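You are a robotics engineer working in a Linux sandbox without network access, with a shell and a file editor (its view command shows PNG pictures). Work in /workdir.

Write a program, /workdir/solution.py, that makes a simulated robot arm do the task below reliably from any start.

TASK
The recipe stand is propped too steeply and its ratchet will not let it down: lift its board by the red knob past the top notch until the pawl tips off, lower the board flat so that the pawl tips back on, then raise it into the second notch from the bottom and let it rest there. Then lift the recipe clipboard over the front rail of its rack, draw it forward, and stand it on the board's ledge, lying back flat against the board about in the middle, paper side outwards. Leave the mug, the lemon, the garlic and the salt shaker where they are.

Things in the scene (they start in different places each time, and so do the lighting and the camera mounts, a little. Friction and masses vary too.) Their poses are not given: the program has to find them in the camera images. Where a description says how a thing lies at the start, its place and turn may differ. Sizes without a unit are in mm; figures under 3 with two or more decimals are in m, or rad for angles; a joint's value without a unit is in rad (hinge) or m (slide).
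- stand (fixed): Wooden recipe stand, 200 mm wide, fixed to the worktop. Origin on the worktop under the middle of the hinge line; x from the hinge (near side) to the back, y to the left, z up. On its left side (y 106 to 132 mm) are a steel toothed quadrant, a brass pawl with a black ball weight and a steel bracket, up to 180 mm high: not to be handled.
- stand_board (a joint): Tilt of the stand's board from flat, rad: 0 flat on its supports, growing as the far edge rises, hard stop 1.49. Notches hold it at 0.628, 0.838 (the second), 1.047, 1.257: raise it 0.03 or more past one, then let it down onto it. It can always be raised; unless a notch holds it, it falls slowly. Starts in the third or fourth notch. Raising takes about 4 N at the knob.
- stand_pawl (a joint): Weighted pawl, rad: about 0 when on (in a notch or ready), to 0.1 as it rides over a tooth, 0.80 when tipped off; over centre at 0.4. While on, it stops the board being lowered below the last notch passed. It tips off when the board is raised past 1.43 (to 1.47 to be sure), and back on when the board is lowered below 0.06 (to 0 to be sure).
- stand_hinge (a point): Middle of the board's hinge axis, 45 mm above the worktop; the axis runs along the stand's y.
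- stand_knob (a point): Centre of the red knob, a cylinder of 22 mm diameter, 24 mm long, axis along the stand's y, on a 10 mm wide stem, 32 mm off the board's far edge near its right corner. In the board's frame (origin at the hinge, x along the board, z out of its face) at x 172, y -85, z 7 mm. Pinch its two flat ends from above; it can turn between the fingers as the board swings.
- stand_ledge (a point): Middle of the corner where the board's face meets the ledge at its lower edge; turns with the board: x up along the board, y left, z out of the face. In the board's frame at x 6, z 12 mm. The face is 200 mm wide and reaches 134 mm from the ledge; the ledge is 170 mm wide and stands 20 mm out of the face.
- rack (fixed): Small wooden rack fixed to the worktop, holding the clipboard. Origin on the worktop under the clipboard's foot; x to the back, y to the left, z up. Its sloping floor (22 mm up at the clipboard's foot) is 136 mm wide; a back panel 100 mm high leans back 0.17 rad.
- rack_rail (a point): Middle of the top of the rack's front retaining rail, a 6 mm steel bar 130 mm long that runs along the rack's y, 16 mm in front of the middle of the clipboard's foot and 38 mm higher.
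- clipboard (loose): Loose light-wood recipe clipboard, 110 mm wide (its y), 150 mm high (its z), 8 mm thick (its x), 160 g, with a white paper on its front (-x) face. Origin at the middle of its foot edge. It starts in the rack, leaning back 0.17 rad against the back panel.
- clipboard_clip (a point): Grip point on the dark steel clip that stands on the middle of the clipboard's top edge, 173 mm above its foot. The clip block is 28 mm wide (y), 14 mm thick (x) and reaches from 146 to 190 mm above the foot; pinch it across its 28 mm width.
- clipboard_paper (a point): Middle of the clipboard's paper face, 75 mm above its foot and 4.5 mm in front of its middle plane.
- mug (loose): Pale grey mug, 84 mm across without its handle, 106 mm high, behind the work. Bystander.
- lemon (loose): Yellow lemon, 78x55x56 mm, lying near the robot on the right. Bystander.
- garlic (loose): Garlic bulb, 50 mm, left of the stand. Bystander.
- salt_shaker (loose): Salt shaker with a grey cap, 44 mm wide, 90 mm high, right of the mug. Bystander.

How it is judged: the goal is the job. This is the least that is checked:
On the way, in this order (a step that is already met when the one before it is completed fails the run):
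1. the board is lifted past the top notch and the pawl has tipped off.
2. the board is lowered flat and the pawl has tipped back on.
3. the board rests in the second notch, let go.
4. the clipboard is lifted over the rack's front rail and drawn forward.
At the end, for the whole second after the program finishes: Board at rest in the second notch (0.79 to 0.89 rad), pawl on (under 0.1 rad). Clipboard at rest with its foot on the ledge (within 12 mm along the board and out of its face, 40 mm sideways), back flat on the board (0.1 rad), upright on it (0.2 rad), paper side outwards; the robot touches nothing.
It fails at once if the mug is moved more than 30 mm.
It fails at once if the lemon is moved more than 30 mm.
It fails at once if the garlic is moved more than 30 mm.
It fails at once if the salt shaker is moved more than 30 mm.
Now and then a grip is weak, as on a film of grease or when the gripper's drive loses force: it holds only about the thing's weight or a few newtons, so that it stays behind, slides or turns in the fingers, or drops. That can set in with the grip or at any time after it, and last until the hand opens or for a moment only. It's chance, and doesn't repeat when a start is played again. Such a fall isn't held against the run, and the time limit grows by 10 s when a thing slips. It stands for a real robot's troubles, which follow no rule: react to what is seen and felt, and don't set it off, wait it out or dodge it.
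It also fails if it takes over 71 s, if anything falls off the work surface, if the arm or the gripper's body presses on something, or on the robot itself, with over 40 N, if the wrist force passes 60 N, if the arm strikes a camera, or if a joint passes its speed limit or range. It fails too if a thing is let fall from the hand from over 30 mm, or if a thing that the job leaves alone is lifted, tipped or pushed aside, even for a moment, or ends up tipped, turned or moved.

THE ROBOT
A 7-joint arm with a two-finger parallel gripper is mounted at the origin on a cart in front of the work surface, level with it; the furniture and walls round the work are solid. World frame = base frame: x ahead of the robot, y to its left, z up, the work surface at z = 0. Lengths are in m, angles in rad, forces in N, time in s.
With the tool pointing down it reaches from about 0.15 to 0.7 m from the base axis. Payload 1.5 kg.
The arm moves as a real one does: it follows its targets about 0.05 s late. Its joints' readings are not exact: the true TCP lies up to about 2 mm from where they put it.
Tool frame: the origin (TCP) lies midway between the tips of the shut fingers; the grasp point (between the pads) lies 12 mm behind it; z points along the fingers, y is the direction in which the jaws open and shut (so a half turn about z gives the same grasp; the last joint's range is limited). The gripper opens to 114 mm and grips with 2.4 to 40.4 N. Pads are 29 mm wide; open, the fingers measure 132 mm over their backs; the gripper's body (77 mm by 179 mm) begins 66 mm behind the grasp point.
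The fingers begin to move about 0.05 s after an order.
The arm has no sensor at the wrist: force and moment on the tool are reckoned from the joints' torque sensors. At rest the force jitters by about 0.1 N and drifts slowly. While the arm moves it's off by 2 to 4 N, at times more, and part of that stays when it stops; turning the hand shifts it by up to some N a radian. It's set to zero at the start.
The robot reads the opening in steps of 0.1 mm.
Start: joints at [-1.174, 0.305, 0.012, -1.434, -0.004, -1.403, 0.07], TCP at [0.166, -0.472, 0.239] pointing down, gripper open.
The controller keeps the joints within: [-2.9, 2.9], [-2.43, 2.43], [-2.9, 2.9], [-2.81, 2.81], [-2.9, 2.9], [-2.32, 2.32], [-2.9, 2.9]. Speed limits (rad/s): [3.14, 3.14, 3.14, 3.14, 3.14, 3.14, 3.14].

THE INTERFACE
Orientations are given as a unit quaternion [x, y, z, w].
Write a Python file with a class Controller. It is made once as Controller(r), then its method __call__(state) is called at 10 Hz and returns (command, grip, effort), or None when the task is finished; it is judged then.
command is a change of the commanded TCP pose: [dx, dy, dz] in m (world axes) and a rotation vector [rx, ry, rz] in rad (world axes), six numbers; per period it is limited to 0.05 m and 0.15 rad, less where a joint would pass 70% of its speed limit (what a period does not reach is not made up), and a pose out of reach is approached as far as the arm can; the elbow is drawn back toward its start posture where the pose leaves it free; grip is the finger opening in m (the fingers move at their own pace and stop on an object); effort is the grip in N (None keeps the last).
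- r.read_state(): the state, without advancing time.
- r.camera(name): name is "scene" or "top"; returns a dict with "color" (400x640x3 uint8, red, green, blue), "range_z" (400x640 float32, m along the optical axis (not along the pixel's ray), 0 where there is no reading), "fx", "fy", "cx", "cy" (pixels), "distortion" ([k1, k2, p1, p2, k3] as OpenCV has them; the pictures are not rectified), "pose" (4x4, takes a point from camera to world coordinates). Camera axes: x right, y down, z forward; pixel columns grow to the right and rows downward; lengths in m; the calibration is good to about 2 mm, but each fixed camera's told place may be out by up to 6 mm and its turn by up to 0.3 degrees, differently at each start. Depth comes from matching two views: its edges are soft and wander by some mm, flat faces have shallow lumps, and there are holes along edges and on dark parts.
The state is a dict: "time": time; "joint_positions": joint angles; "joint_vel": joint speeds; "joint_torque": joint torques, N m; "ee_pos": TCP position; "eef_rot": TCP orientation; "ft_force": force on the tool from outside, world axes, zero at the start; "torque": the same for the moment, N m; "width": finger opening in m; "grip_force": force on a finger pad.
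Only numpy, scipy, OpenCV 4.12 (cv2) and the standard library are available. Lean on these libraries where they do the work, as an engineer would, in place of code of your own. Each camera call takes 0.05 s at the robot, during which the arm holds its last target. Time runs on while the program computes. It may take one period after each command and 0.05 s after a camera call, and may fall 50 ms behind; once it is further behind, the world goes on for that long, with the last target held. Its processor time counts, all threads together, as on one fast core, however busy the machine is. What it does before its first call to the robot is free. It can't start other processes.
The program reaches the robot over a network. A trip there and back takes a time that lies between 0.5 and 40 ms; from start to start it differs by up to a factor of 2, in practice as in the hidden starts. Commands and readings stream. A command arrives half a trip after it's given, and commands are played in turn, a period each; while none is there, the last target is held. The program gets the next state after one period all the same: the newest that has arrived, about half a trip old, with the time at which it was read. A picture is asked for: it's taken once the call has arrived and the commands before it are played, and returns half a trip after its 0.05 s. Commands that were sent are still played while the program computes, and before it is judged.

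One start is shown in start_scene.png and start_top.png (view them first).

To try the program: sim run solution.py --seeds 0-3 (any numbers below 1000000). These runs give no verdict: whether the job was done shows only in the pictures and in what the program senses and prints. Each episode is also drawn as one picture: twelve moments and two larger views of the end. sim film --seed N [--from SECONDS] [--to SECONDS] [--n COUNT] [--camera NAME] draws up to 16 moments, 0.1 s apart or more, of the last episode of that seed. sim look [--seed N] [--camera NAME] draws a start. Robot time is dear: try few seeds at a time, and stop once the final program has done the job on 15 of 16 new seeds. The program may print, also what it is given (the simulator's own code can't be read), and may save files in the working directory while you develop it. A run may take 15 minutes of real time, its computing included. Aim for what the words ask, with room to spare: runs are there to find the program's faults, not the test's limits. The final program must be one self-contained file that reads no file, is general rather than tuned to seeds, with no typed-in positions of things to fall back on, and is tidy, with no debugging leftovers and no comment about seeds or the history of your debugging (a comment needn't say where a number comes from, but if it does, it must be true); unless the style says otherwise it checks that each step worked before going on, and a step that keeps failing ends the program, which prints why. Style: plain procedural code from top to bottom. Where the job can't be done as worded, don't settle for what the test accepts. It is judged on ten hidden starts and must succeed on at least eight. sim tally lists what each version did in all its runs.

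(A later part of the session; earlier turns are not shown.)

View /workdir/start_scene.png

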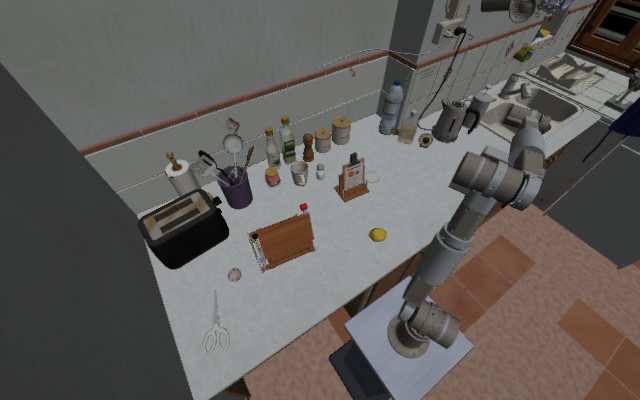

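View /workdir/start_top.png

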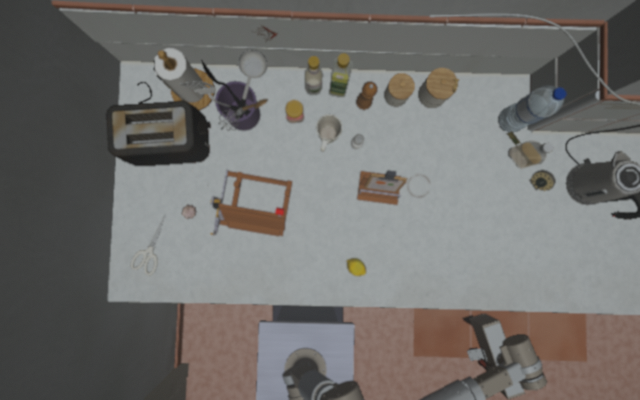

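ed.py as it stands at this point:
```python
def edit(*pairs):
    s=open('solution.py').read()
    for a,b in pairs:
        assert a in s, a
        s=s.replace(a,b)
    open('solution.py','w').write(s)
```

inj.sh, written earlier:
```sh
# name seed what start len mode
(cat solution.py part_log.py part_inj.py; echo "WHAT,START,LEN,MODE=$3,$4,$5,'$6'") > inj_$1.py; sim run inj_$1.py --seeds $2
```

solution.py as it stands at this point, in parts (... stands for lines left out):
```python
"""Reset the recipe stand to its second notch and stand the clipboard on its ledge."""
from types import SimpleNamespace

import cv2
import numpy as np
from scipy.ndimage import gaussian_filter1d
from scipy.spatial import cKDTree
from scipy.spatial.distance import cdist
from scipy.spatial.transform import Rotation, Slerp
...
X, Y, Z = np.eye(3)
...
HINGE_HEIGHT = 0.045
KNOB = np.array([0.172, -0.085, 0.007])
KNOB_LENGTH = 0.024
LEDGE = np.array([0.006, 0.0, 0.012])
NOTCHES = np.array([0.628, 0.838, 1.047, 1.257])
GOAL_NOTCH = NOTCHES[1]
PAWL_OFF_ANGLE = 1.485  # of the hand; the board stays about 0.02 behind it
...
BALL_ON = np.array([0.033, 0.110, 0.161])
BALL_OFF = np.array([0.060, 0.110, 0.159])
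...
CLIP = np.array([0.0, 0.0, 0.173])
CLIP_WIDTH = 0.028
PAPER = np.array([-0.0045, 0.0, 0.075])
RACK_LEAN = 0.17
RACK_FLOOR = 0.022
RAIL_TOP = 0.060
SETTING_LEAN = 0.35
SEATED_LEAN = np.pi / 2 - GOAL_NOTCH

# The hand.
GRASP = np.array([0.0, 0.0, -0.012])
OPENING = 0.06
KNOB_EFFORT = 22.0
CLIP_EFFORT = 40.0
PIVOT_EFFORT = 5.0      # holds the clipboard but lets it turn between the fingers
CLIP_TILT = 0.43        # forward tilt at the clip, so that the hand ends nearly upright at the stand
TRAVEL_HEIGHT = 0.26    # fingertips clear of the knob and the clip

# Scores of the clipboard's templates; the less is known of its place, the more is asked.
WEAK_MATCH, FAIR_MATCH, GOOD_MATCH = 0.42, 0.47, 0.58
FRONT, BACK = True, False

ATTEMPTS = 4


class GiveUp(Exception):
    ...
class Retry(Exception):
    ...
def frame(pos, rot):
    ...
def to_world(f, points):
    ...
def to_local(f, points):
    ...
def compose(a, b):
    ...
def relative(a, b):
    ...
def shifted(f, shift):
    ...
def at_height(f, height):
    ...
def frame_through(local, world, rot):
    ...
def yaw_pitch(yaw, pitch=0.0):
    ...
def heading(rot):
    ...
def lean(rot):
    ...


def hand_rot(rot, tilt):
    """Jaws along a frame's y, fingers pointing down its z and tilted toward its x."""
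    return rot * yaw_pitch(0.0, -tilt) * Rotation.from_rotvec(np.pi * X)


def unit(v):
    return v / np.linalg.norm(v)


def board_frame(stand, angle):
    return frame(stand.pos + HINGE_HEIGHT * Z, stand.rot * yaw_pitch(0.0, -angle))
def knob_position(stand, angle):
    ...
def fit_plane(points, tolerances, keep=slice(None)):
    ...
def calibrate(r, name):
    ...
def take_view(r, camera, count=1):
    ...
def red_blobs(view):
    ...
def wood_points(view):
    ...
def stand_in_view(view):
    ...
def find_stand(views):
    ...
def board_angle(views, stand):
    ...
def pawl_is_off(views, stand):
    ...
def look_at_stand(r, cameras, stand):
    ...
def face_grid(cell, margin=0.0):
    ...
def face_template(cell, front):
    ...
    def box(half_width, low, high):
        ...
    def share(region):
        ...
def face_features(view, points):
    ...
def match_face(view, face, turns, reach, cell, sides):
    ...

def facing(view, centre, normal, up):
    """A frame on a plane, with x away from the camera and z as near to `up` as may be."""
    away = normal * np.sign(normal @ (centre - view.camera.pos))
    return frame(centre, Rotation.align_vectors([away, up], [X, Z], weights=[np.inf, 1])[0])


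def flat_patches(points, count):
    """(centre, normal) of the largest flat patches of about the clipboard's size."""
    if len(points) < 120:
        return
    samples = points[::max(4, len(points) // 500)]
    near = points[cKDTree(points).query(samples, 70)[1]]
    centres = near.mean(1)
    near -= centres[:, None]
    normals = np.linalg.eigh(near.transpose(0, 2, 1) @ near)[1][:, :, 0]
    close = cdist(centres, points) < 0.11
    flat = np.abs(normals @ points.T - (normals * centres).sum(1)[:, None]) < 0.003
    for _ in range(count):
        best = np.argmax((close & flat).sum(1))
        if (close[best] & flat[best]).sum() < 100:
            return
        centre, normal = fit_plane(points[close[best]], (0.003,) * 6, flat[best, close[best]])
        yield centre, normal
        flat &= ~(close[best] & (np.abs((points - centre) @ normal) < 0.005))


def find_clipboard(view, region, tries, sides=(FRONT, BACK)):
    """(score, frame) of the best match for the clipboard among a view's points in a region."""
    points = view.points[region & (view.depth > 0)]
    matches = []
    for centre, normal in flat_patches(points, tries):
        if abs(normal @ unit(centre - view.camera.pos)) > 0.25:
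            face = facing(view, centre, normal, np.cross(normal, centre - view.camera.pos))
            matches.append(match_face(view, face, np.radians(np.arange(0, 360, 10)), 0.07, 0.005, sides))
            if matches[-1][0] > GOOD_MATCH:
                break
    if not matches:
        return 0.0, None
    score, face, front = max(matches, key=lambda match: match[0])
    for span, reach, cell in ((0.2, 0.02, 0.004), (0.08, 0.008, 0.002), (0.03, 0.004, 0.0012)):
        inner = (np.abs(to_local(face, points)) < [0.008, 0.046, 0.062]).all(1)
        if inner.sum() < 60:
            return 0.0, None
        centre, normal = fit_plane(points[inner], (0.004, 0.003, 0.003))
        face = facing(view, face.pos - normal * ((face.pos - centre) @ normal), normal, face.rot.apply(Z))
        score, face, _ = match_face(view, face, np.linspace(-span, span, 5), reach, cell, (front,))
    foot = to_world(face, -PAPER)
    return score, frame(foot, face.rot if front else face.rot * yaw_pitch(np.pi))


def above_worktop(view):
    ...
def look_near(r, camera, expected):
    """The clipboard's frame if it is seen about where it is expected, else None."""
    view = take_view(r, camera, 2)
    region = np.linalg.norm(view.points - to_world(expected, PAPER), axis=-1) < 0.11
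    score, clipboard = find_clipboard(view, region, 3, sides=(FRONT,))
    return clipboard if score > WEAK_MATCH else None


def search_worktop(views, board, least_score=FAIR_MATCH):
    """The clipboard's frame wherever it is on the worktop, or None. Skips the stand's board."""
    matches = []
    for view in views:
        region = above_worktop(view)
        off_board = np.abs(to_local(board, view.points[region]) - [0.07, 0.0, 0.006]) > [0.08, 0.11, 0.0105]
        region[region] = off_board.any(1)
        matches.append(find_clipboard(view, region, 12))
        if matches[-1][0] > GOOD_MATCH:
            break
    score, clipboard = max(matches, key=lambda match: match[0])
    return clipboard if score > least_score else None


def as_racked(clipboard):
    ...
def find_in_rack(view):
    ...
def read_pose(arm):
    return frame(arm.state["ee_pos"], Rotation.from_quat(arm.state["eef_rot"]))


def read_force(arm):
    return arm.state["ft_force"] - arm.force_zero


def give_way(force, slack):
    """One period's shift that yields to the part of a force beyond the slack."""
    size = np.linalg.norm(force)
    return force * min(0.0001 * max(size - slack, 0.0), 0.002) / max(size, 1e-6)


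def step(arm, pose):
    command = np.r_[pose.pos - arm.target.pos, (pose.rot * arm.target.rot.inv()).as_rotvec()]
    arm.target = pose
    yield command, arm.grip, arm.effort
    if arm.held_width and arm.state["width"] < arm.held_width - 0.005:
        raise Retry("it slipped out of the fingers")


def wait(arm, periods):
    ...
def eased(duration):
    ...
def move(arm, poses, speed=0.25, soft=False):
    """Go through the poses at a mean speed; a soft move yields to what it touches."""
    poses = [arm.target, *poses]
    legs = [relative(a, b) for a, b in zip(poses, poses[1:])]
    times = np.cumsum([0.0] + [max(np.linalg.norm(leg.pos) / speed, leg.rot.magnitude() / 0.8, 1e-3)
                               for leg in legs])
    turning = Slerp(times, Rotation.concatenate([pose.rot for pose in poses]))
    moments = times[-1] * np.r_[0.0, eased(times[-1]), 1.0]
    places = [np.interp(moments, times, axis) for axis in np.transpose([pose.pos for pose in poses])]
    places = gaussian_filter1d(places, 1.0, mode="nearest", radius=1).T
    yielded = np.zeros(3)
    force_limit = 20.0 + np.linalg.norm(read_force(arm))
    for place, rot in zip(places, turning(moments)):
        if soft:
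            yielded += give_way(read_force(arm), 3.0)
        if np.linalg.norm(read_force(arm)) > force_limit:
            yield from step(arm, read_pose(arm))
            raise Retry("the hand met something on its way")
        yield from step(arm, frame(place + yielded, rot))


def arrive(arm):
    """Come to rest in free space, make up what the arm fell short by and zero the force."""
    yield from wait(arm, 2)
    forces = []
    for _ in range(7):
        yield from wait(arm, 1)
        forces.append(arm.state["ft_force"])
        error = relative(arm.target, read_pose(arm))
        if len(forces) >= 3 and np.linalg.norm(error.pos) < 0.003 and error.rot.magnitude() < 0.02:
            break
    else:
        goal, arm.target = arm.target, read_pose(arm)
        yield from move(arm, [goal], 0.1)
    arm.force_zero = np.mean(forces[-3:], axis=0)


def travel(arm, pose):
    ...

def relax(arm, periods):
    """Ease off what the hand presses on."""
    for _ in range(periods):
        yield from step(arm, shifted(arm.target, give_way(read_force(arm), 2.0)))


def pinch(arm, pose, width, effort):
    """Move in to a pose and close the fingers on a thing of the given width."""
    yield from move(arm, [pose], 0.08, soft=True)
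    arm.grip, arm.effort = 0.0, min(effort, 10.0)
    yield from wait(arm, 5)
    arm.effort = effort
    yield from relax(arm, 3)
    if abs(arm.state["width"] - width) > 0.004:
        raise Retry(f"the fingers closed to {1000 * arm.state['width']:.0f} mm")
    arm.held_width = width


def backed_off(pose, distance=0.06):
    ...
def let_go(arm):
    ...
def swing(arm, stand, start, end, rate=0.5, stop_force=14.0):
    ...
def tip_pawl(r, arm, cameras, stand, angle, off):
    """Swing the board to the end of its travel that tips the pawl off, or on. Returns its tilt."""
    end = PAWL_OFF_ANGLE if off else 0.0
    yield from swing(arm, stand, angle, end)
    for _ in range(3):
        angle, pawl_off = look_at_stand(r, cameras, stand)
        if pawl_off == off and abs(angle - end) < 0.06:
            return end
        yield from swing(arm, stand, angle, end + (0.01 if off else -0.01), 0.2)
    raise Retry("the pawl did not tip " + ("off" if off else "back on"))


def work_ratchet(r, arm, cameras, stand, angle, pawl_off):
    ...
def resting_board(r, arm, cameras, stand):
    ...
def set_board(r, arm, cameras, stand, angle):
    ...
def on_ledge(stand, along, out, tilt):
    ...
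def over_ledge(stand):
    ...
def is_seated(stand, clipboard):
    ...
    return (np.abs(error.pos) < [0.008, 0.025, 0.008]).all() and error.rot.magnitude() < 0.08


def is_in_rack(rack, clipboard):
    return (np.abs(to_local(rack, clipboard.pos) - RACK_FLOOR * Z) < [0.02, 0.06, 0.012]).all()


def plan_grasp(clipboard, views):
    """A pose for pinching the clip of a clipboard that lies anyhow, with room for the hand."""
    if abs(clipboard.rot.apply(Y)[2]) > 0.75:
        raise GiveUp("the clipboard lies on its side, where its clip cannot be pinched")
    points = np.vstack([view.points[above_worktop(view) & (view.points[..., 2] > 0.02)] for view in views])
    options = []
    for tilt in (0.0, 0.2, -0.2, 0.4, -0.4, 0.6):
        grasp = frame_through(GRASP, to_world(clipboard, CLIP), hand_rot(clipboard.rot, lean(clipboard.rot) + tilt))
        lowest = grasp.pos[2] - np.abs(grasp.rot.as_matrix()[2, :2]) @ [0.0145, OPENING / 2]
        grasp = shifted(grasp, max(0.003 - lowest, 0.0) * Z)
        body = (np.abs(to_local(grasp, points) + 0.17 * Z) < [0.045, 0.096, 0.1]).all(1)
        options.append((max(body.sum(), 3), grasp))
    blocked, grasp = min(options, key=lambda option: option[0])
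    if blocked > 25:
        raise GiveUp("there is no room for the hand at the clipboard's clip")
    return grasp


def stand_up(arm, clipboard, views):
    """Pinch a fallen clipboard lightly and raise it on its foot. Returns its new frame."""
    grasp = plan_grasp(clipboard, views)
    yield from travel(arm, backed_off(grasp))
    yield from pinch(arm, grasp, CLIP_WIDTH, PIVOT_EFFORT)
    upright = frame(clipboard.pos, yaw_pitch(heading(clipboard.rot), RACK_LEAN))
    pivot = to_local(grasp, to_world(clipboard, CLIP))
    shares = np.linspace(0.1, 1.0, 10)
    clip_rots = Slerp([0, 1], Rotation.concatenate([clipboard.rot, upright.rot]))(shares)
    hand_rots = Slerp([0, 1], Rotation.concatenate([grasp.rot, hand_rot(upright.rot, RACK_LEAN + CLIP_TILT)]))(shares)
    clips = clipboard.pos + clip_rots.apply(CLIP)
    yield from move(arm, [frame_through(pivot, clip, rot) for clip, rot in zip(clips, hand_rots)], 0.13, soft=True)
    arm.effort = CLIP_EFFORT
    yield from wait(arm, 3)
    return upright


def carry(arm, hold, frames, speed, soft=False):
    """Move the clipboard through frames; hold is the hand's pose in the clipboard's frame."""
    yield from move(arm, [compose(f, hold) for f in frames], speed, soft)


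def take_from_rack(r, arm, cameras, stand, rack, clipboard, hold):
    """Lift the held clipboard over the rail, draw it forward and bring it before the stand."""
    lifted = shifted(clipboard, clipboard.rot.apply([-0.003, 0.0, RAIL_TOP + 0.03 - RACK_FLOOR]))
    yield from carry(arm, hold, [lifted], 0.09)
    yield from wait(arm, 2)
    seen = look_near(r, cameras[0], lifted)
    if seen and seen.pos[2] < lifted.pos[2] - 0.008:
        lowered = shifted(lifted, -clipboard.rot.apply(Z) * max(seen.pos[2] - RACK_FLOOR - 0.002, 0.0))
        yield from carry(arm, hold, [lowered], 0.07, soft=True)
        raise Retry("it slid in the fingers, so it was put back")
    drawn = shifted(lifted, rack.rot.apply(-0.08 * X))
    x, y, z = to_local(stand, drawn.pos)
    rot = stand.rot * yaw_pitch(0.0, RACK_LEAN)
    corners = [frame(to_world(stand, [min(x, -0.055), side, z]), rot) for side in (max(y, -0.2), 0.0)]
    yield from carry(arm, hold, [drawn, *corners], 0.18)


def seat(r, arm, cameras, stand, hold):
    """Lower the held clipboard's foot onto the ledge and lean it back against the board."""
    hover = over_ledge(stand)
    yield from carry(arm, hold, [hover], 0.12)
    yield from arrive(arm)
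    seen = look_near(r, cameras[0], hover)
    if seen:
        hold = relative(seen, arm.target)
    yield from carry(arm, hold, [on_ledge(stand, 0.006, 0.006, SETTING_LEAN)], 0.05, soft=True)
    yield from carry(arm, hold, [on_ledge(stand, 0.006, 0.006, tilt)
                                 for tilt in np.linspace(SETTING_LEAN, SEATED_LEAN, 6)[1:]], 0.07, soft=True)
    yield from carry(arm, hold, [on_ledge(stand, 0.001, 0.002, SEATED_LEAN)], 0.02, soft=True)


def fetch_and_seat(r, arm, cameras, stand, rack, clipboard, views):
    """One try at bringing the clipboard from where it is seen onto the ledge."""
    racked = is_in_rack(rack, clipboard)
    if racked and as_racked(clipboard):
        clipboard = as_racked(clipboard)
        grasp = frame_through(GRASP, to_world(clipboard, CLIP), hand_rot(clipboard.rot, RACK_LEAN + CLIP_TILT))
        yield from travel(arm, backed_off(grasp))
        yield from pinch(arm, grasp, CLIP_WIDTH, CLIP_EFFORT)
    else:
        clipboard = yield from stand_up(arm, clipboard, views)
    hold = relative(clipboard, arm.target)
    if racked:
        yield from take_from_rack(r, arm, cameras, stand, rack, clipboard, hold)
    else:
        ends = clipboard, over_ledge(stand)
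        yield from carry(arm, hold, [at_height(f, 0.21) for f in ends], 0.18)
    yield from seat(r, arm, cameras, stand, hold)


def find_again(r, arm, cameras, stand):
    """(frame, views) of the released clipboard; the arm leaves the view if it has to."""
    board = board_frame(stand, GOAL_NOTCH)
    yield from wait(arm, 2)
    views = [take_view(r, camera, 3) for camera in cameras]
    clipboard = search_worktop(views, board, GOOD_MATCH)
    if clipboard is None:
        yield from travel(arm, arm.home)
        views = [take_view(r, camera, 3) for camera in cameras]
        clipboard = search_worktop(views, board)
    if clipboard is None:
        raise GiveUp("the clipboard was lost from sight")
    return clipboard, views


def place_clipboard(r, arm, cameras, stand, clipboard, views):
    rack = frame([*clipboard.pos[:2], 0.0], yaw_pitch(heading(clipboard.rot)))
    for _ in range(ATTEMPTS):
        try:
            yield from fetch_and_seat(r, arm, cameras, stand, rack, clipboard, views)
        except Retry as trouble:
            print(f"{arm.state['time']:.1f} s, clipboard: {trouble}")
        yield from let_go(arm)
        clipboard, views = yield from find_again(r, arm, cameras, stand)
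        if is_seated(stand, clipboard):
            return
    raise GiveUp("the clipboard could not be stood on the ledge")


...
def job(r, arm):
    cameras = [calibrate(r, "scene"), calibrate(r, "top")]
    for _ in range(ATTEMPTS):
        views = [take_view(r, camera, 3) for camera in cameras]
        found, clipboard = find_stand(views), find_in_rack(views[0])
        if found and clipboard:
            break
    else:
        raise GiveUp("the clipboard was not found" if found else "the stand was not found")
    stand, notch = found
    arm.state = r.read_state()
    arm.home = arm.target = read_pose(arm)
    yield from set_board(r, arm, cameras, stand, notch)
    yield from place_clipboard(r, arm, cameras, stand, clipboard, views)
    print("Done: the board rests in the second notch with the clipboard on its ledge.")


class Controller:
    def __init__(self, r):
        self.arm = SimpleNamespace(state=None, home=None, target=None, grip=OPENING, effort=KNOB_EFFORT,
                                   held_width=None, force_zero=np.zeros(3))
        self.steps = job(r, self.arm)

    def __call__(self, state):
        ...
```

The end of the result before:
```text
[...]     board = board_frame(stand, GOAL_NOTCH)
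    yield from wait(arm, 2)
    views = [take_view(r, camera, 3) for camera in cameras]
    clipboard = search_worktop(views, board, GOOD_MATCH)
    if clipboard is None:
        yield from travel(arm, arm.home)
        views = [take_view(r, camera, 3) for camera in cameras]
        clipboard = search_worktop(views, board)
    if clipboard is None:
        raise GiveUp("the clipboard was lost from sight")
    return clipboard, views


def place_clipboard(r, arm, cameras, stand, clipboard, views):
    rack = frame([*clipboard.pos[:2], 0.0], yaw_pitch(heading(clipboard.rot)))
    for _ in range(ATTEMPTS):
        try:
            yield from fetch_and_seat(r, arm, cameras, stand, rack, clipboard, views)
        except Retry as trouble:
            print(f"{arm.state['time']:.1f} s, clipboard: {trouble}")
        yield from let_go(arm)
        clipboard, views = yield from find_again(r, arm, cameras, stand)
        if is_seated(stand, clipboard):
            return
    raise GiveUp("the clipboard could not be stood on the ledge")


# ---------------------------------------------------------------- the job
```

```bash
cd /workdir; python3 - <<'E'
from ed import edit
s=open('solution.py').read()
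a=s.index("def plan_grasp"); b=s.index("def carry")
s=s[:a]+'''def plan_grasp(clipboard, views):
    """A pose for pinching the clip of a clipboard that lies anyhow, with room for the hand."""
    if abs(clipboard.rot.apply(Y)[2]) > 0.75:
        raise GiveUp("the clipboard lies on its side, where its clip cannot be pinched")
    points = np.vstack([view.points[above_worktop(view) & (view.points[..., 2] > 0.012)] for view in views])
    x, y, z = to_local(clipboard, points).T
    own = (np.abs(x) < 0.012) & (np.abs(y) < np.where(z < 0.158, 0.062, 0.022)) & (np.abs(z - 0.095) < 0.103)
    options = []
    for tilt, place, rise in product((0.0, 0.25, -0.25, 0.5, -0.5, 0.75), (0.173, 0.18), (0.0, 0.004, 0.008)):
        rot = hand_rot(clipboard.rot, lean(clipboard.rot) + tilt)
        grasp = backed_off(frame_through(GRASP, to_world(clipboard, place * Z), rot), rise)
        lowest = grasp.pos[2] - np.abs(rot.as_matrix()[2, :2]) @ [PAD_WIDTH / 2, NARROW_OPENING / 2]
        if lowest < -0.002 or not in_reach(grasp):
            continue
        grasp = shifted(grasp, max(0.003 - lowest, 0.0) * Z)
        local = to_local(grasp, points[~own])
        fingers = (np.abs(local + 0.06 * Z) < [PAD_WIDTH / 2 + 0.003, NARROW_OPENING / 2 + 0.014, 0.062]).all(1)
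        knuckles = (np.abs(local + 0.09 * Z) < [0.025, NARROW_OPENING / 2 + 0.03, 0.055]).all(1)
        body = (np.abs(local + 0.17 * Z) < [0.045, 0.096, 0.1]).all(1)
        options.append(((fingers | knuckles | body).sum() + 4 * abs(tilt) + 300 * rise, grasp))
    cost, grasp = min(options, key=lambda option: option[0], default=(np.inf, None))
    if cost > 40:
        raise GiveUp("the fallen clipboard's clip is out of reach or hemmed in")
    return grasp


def tip_on_foot(arm, start, end):
    """Tip the clipboard on its foot in a light pinch, so that it turns in the fingers to the usual hold."""
    arm.effort = PIVOT_EFFORT
    yield from wait(arm, 1)
    pivot = to_local(start, to_world(arm.target, PIVOT))
    shares = np.linspace(0.1, 1.0, 10)
    rots = slerp(start.rot, end.rot, shares)
    pivots = start.pos + np.outer(shares, end.pos - start.pos) + rots.apply(pivot)
    hand_rots = slerp(arm.target.rot, hand_rot(end.rot, CLIP_TILT), shares)
    yield from move(arm, [frame_through(PIVOT, *pose) for pose in zip(pivots, hand_rots)], 0.1, soft=True)
    arm.effort = CLIP_EFFORT
    yield from wait(arm, 3)


def stand_up(arm, clipboard, views):
    """Pinch a fallen clipboard and raise it on its foot. Returns its new frame."""
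    grasp = plan_grasp(clipboard, views)
    arm.grip = NARROW_OPENING
    yield from travel(arm, backed_off(grasp))
    yield from pinch(arm, grasp, CLIP_WIDTH, PIVOT_EFFORT, speed=0.04)
    upright = frame(clipboard.pos, yaw_pitch(heading(clipboard.rot), RACK_LEAN))
    yield from tip_on_foot(arm, clipboard, upright)
    return upright


'''+s[b:]
open('solution.py','w').write(s)
edit(("from types import","from itertools import product\nfrom types import"),
("RACK_LEAN + CLIP_TILT","CLIP_TILT"),
("CLIP_TILT = 0.43        # forward tilt at the clip, so that the hand ends nearly upright at the stand\n","CLIP_TILT = 0.62        # of the hand against the clipboard, so that it ends nearly upright at the stand\n"),
("OPENING = 0.06\n","PIVOT = np.array([0.0, 0.0, -0.008])  # where a lightly pinched clip turns\nPAD_WIDTH = 0.029\nOPENING, NARROW_OPENING = 0.06, 0.048\n"),
("# Scores of the","# The arm, as fitted to its joint and tool readings.\nSHOULDER = np.array([0.0, 0.0, 0.2])\nWRIST = np.array([0.0, 0.0, -0.3])\nWRIST_REACH = 0.78\n\n# Scores of the"),
("# The hand.","# The hand. Points are in the tool's frame."),
("def unit(v)",'''def slerp(a, b, shares):
    return Slerp([0, 1], Rotation.concatenate([a, b]))(shares)


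def unit(v)'''),
("def give_way",'''def in_reach(pose):
    return np.linalg.norm(to_world(pose, WRIST) - SHOULDER) < WRIST_REACH


def give_way'''),
("def pinch(arm, pose, width, effort):","def pinch(arm, pose, width, effort, speed=0.08):"),
("[pose], 0.08, soft","[pose], speed, soft"),
("force_limit = 20.0 +","force_limit = 15.0 +"),
('''        yield from move(arm, [goal], 0.1)
''','''        yield from move(arm, [goal], 0.1)
        yield from wait(arm, 2)
        if np.linalg.norm(read_pose(arm).pos - goal.pos) > 0.015:
            raise GiveUp("the arm cannot reach where it has to go")
'''),
('''        if pawl_off == off and abs(angle - end) < 0.06:
            return end
''','''        if pawl_off == off and abs(angle - end) < 0.035:
            return max(angle, end)
'''),
("swing(arm, stand, angle, end + (0.01 if off else -0.01), 0.2)","swing(arm, stand, angle, end, 0.2)"),
('''    for _ in range(3):
        angle, pawl_off = look_at_stand(r, cameras, stand)
        if pawl_off == off and abs(angle - end) < 0.035:''','''    for tolerance in (0.035, 0.05, 0.06):
        angle, pawl_off = look_at_stand(r, cameras, stand)
        if pawl_off == off and abs(angle - end) < tolerance:'''),
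('''    yield from carry(arm, hold, [on_ledge(stand, 0.006, 0.006, SETTING_LEAN)], 0.05, soft=True)
    yield from carry(arm, hold, [on_ledge(stand, 0.006, 0.006, tilt)
                                 for tilt in np.linspace(SETTING_LEAN, SEATED_LEAN, 6)[1:]], 0.07, soft=True)
    yield from carry(arm, hold, [on_ledge(stand, 0.001, 0.002, SEATED_LEAN)], 0.02, soft=True)
''','''    seated = on_ledge(stand, 0.001, 0.002, SEATED_LEAN)
    leaning = [on_ledge(stand, 0.006, 0.006, tilt) for tilt in np.linspace(SETTING_LEAN, SEATED_LEAN, 6)]
    yield from carry(arm, hold, leaning[:1], 0.05, soft=True)
    turned = seen and lean(seen.rot) < SETTING_LEAN - 0.06
    if turned and not in_reach(compose(seated, hold)):
        yield from tip_on_foot(arm, leaning[0], seated)
    else:
        yield from carry(arm, hold, leaning[1:], 0.07, soft=True)
        yield from carry(arm, hold, [seated], 0.02, soft=True)
'''),
('''    clipboard = search_worktop(views, board, GOOD_MATCH)
    if clipboard is None:
        yield from travel(arm, arm.home)
''','''    clipboard = search_worktop(views, board)
    if clipboard is None:
        aside = yaw_pitch(max(np.arctan2(arm.target.pos[1], arm.target.pos[0]) - 0.9, -1.4))
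        yield from travel(arm, frame(aside.apply([0.45, 0.0, 0.3]), hand_rot(aside, 0.0)))
'''),
("def search_worktop(views, board, least_score=FAIR_MATCH)","def search_worktop(views, board)"),("score > least_score","score > FAIR_MATCH"),
("0.42, 0.47, 0.58","0.42, 0.5, 0.58"),
("arm.home = arm.target =","arm.target ="),(" home=None,",""),
)
E
bash inj.sh e 13 0.028 44 4 open; bash inj.sh d 22 0.028 23 4 open;  bash inj.sh c 8 0.028 1 40 weak; bash inj.sh f 28 0.028 3 4 open
```

```text
seed 13: ran (51.03 s, 2.15 s of it while the program computed)
  peaks (forces smoothed over 0.04 s; joint_speed as a share of its limit): {'wrist_N': 9.07, 'joint_speed': 0.35}
  printed:
    find_stand [379.2 243.   -0. ] h-0.128 l-0.000 r0.000 1.047
    find_clipboard 0.764 [ 416.7 -233.3   23.5] h-0.201 l0.149 r-0.041
    look_at_stand 1.462 True
    look_at_stand 0.021 False
    look_at_stand 0.925 False
    look_at_stand 0.844 False
    look_at_stand 0.844 False
    find_clipboard 0.738 [ 423.8 -233.1   92.9] h-0.212 l0.172 r-0.008
    look_near [-0.6 -1.5  3.3] h-0.012 l0.002 r-0.006
    INJECT 28.15
    28.8 s, clipboard: it slipped out of the fingers
    find_clipboard 0.494 [259.2 265.2  11.4] h0.077 l1.004 r-0.137
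    find_clipboard 0.550 [260.9 263.7  12.6] h0.073 l1.011 r-0.114
    is_seated [ -51.4    5.4 -110.3] h0.073 l0.275 r-0.217
    find_clipboard 0.731 [340.8 248.8 105.5] h-0.131 l0.457 r-0.008
    look_near [-16.8   0.8  -6.1] h-0.006 l0.107 r-0.006
    find_clipboard 0.851 [371.6 243.2  61.3] h-0.134 l0.731 r-0.003
    is_seated [-0.5 -0.8  1.1] h-0.007 l-0.002 r0.002
    Done: the board rests in the second notch with the clipboard on its ledge.
    /workdir/data/log_53631.pkl
seed 13 drawn, picture: /workdir/pics/film_52_13.png
1 run
seed 22: ran (51.0 s, 2.12 s of it while the program computed)
  peaks (forces smoothed over 0.04 s; joint_speed as a share of its limit): {'wrist_N': 9.39, 'joint_speed': 0.59}
  printed:
    find_stand [460.3  88.8  -0. ] h0.079 l-0.000 r0.000 1.047
    find_clipboard 0.560 [ 517.6 -384.5   24.7] h0.108 l0.182 r-0.007
    look_at_stand 1.445 True
    look_at_stand 1.489 True
    look_at_stand 0.018 False
    look_at_stand 0.929 False
    look_at_stand 0.833 False
    look_at_stand 0.831 False
    find_clipboard 0.554 [ 528.5 -386.1   93.7] h0.110 l0.161 r-0.064
    look_near [ 0.5 -3.3  4.3] h-0.009 l-0.009 r-0.063
    INJECT 26.6917
    27.3 s, clipboard: it slipped out of the fingers
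    find_clipboard 0.535 [ 455.7 -397.     4. ] h0.145 l0.600 r-0.026
    find_clipboard 0.580 [ 457.4 -400.8    7. ] h0.160 l0.586 r-0.000
    is_seated [  10.7 -487.9  -61.9] h0.060 l-0.145 r-0.054
    find_clipboard 0.733 [437.7  90.4 104.1] h0.064 l0.388 r-0.004
    look_near [-0.9  3.3 -1.8] h-0.015 l0.038 r0.002
    find_clipboard 0.671 [451.9  89.1  61.6] h0.078 l0.748 r-0.008
    is_seated [-1.3  1.   0.8] h-0.006 l0.015 r-0.005
    Done: the board rests in the second notch with the clipboard on its ledge.
    /workdir/data/log_39964.pkl
seed 22 drawn, picture: /workdir/pics/film_53_22.png
1 run
seed 8: ran (38.22 s, 0.86 s of it while the program computed)
  peaks (forces smoothed over 0.04 s; joint_speed as a share of its limit): {'wrist_N': 9.07, 'joint_speed': 0.36}
  printed:
    find_stand [566.1  54.5  -0. ] h0.140 l-0.000 r0.000 1.047
    find_clipboard 0.660 [ 555.4 -304.    21.5] h-0.062 l0.141 r-0.038
    look_at_stand 1.431 True
    look_at_stand 1.486 True
    look_at_stand 0.027 False
    look_at_stand 0.936 False
    look_at_stand 0.835 False
    look_at_stand 0.833 False
    INJECT 24.075
    find_clipboard 0.674 [ 564.4 -300.8   89.8] h-0.071 l0.142 r-0.020
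    look_near [2.3 0.9 0.7] h-0.013 l-0.028 r-0.018
    find_clipboard 0.751 [558.7  51.  101.5] h0.132 l0.280 r-0.016
    look_near [13.6 -2.4  0.7] h-0.013 l-0.070 r-0.012
    find_clipboard 0.718 [558.7  55.7  60.6] h0.147 l0.745 r0.002
    is_seated [0.2 2.3 0.8] h0.006 l0.012 r-0.003
    Done: the board rests in the second notch with the clipboard on its ledge.
    /workdir/data/log_60233.pkl
seed 8 drawn, picture: /workdir/pics/film_54_8.png
1 run
seed 28: ran (45.25 s, 1.22 s of it while the program computed)
  peaks (forces smoothed over 0.04 s; joint_speed as a share of its limit): {'wrist_N': 10.7, 'joint_speed': 0.5}
  printed:
    find_stand [405.  227.4  -0. ] h-0.226 l-0.000 r0.000 1.257
    find_clipboard 0.572 [ 510.6 -245.3   22.4] h0.182 l0.189 r0.013
    look_at_stand 1.444 True
    look_at_stand 1.481 True
    look_at_stand 0.024 False
    look_at_stand 0.935 False
    look_at_stand 0.831 False
    look_at_stand 0.832 False
    INJECT 24.0167
    24.6 s, clipboard: it slipped out of the fingers
    find_clipboard 0.599 [ 511.1 -241.7   25.3] h0.196 l0.180 r-0.046
    is_seated [ 184.2 -433.4  118.8] h0.291 l-0.516 r-0.308
    find_clipboard 0.495 [ 518.3 -236.1   90.2] h0.200 l0.181 r-0.038
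    look_near [-1.2  0.6  0.5] h-0.002 l0.011 r-0.039
    find_clipboard 0.644 [384.8 237.2 106.9] h-0.238 l0.347 r-0.014
    look_near [-1.4  5.   1. ] h-0.016 l-0.003 r-0.009
    find_clipboard 0.761 [396.8 228.   60.9] h-0.237 l0.741 r-0.011
    is_seated [-0.7 -1.2  0.3] h-0.015 l0.008 r-0.001
    Done: the board rests in the second notch with the clipboard on its ledge.
    /workdir/data/log_15662.pkl
seed 28 drawn, picture: /workdir/pics/film_55_28.png
1 run
```

```bash
cd /workdir; python3 - <<'E'
from ed import edit
edit(('''def find_again(''','''def set_down(arm):
    """Lower a clipboard that is still in the fingers until something bears it."""
    arm.held_width = None
    for _ in range(100):
        if abs(arm.state["width"] - CLIP_WIDTH) > 0.004 or read_force(arm)[2] > 4.0:
            return
        yield from step(arm, shifted(arm.target, -0.003 * Z))


def find_again('''),
('''clipboard: {trouble}")
''','''clipboard: {trouble}")
            yield from set_down(arm)
'''))
E
(cat solution.py part_log.py; cat <<'E'
_once=[]
_seat=seat
def seat(r, arm, cameras, stand, hold):
    if not _once:
        _once.append(1)
        yield from carry(arm, hold, [frame(to_world(stand,[-.06,-.05,.05]), stand.rot*yaw_pitch(0,-.35))], .2)
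        raise Retry('TEST blocked while leaning forward')
    yield from _seat(r, arm, cameras, stand, hold)
E
) > inj_g.py; sim run inj_g.py --seeds 19; bash inj.sh h 16 0.024 1 999 weak
```

```text
seed 19: ran (36.58 s, 1.77 s of it while the program computed)
  peaks (forces smoothed over 0.04 s; joint_speed as a share of its limit): {'wrist_N': 12.21, 'joint_speed': 0.76}
  printed:
    find_stand [537.9 126.9  -0. ] h-0.205 l-0.000 r0.000 1.047
    find_clipboard 0.753 [ 578.9 -322.2   23.4] h0.019 l0.161 r-0.029
    look_at_stand 1.461 True
    look_at_stand -0.001 False
    look_at_stand 0.929 False
    look_at_stand 0.839 False
    look_at_stand 0.835 False
    find_clipboard 0.708 [ 587.9 -317.7   91.9] h-0.008 l0.149 r-0.034
    look_near [0.8 2.2 2.6] h-0.032 l-0.021 r-0.029
    29.6 s, clipboard: TEST blocked while leaning forward
    find_clipboard 0.429 [ 598.8 -390.6   86.6] h-0.762 l-2.354 r0.970
    find_clipboard 0.542 [326.3 126.2   9.5] h2.935 l-1.630 r-0.028
    is_seated [-114.2  -43.8 -170.8] h-3.124 l-0.897 r-0.022
    Stopped at 33.5 s: the fallen clipboard's clip is out of reach or hemmed in
    /workdir/data/log_41443.pkl
seed 19 drawn, picture: /workdir/pics/film_56_19.png
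1 run
seed 16: ran (37.78 s, 0.82 s of it while the program computed)
  peaks (forces smoothed over 0.04 s; joint_speed as a share of its limit): {'wrist_N': 6.11, 'joint_speed': 0.43}
  printed:
    find_stand [506.3  23.1  -0. ] h0.246 l-0.000 r0.000 1.047
    find_clipboard 0.652 [ 478.2 -241.7   20.2] h0.046 l0.178 r0.003
    INJECT 7.5917
    look_at_stand 1.469 True
    look_at_stand -0.002 False
    look_at_stand 0.879 False
    look_at_stand 0.956 False
    look_at_stand 0.839 False
    look_at_stand 0.835 False
    find_clipboard 0.603 [ 488.3 -240.    90.3] h0.058 l0.159 r-0.015
    look_near [0.9 1.4 0.9] h0.010 l-0.011 r-0.016
    find_clipboard 0.736 [486.8  20.9 106.8] h0.263 l0.357 r0.011
    look_near [0.9 2.6 1.7] h0.020 l0.007 r0.005
    find_clipboard 0.830 [499.5  19.6  61. ] h0.248 l0.736 r-0.011
    is_seated [-0.2 -1.8  0.9] h-0.006 l0.003 r-0.009
    Done: the board rests in the second notch with the clipboard on its ledge.
    /workdir/data/log_33838.pkl
seed 16 drawn, picture: /workdir/pics/film_57_16.png
1 run
```

View /workdir/pics/film_56_19.png

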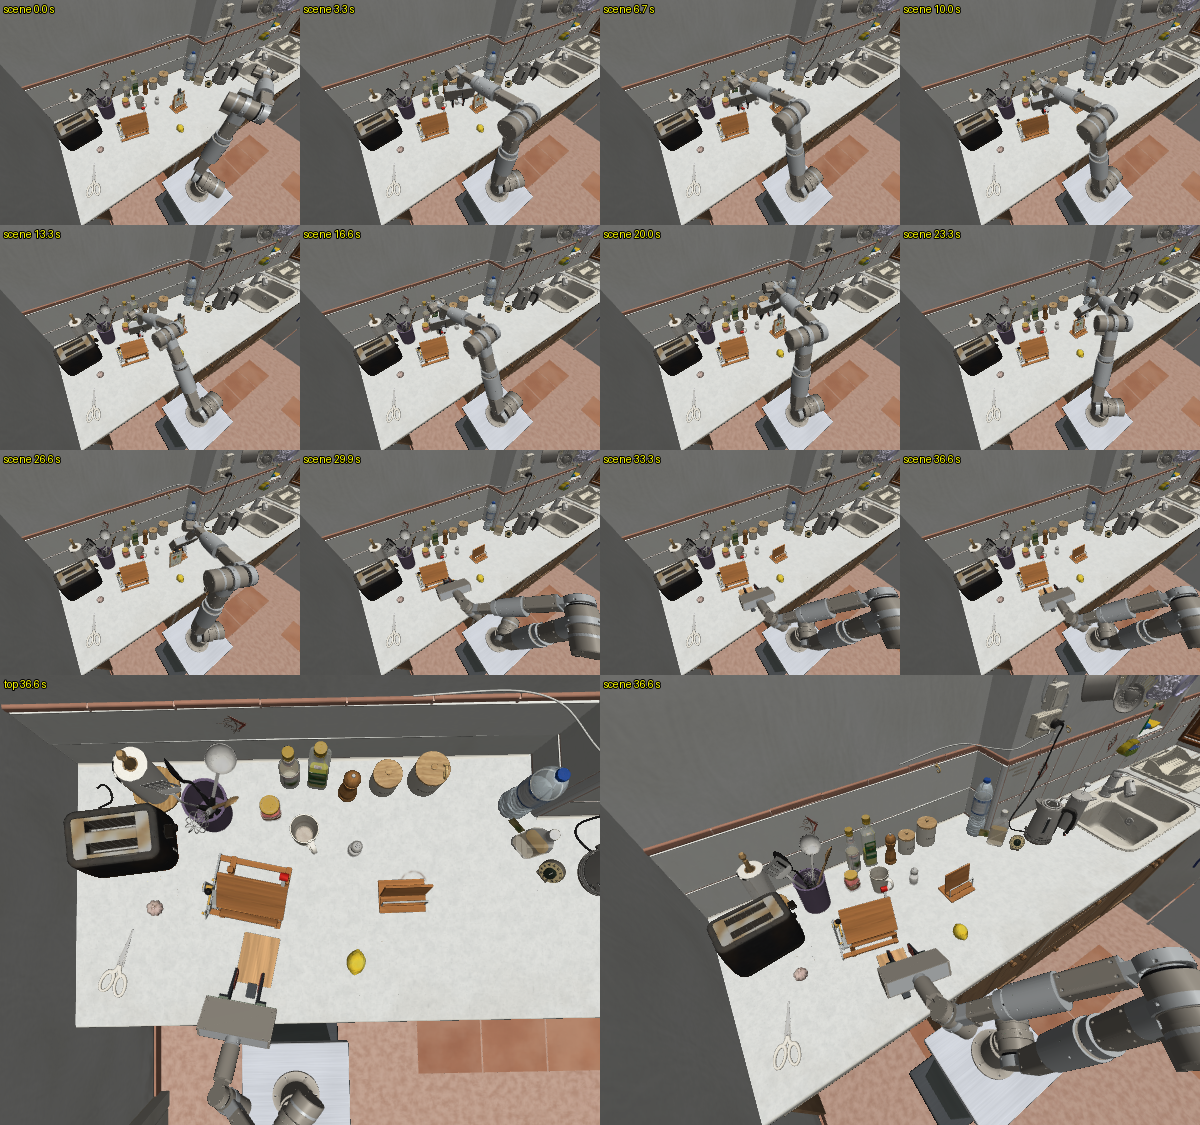

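```bash
cd /workdir; python3 - <<'E'
from ed import edit
edit(('''    foot = to_world(face, -PAPER)
''','''    if not front and not clip_is_seen(view, face):
        return 0.0, None
    foot = to_world(face, -PAPER)
'''),
('''def flat_patches(''','''def clip_is_seen(view, face):
    """Whether the dark clip shows above a face; the plain back looks the same upside down."""
    u, v = np.meshgrid(np.linspace(-0.008, 0.008, 5), np.linspace(-0.008, 0.008, 5) + CLIP[2] - PAPER[2])
    points = face.pos - u[..., None] * face.rot.apply(Y) + v[..., None] * face.rot.apply(Z)
    return face_features(view, points)[..., 2].mean() > 0.35


def flat_patches('''),
('''    yield from wait(arm, 2)
    views = [take_view(r, camera, 3)''','''    yield from move(arm, [at_height(arm.target, max(arm.target.pos[2], TRAVEL_HEIGHT))])
    views = [take_view(r, camera, 3)'''))
E
(cat solution.py part_log.py; sed -n '/^_once=/,$p' inj_g.py) > inj_i.py; sim run inj_i.py --seeds 19
```

```text
seed 19: ran (61.68 s, 2.24 s of it while the program computed)
  peaks (forces smoothed over 0.04 s; joint_speed as a share of its limit): {'wrist_N': 9.76, 'joint_speed': 0.88}
  printed:
    find_stand [537.1 126.6  -0. ] h-0.206 l-0.000 r0.000 1.047
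    find_clipboard 0.748 [ 578.8 -321.2   22.9] h0.017 l0.156 r-0.017
    look_at_stand 1.460 True
    look_at_stand 0.004 False
    look_at_stand 0.920 False
    look_at_stand 0.831 False
    look_at_stand 0.834 False
    find_clipboard 0.717 [ 587.4 -319.3   91.5] h0.001 l0.154 r-0.040
    look_near [0.7 0.5 2.1] h-0.023 l-0.016 r-0.037
    29.5 s, clipboard: TEST blocked while leaning forward
    find_clipboard 0.000 None
    find_clipboard 0.000 None
    find_clipboard 0.904 [472.2  95.2   5. ] h-0.204 l-1.571 r-0.005
    is_seated [  0.3 -44.  -73.9] h-0.002 l-2.304 r-0.005
    find_clipboard 0.831 [520.2 133.1  99.1] h-0.189 l0.279 r-0.007
    look_near [ 5.1  2.9 -5. ] h0.013 l-0.071 r-0.012
    find_clipboard 0.802 [528.8 128.3  60.5] h-0.210 l0.740 r0.005
    is_seated [-0.7 -0.1 -0.2] h-0.000 l0.007 r0.007
    Done: the board rests in the second notch with the clipboard on its ledge.
    /workdir/data/log_41443.pkl
seed 19 drawn, picture: /workdir/pics/film_58_19.png
1 run
```

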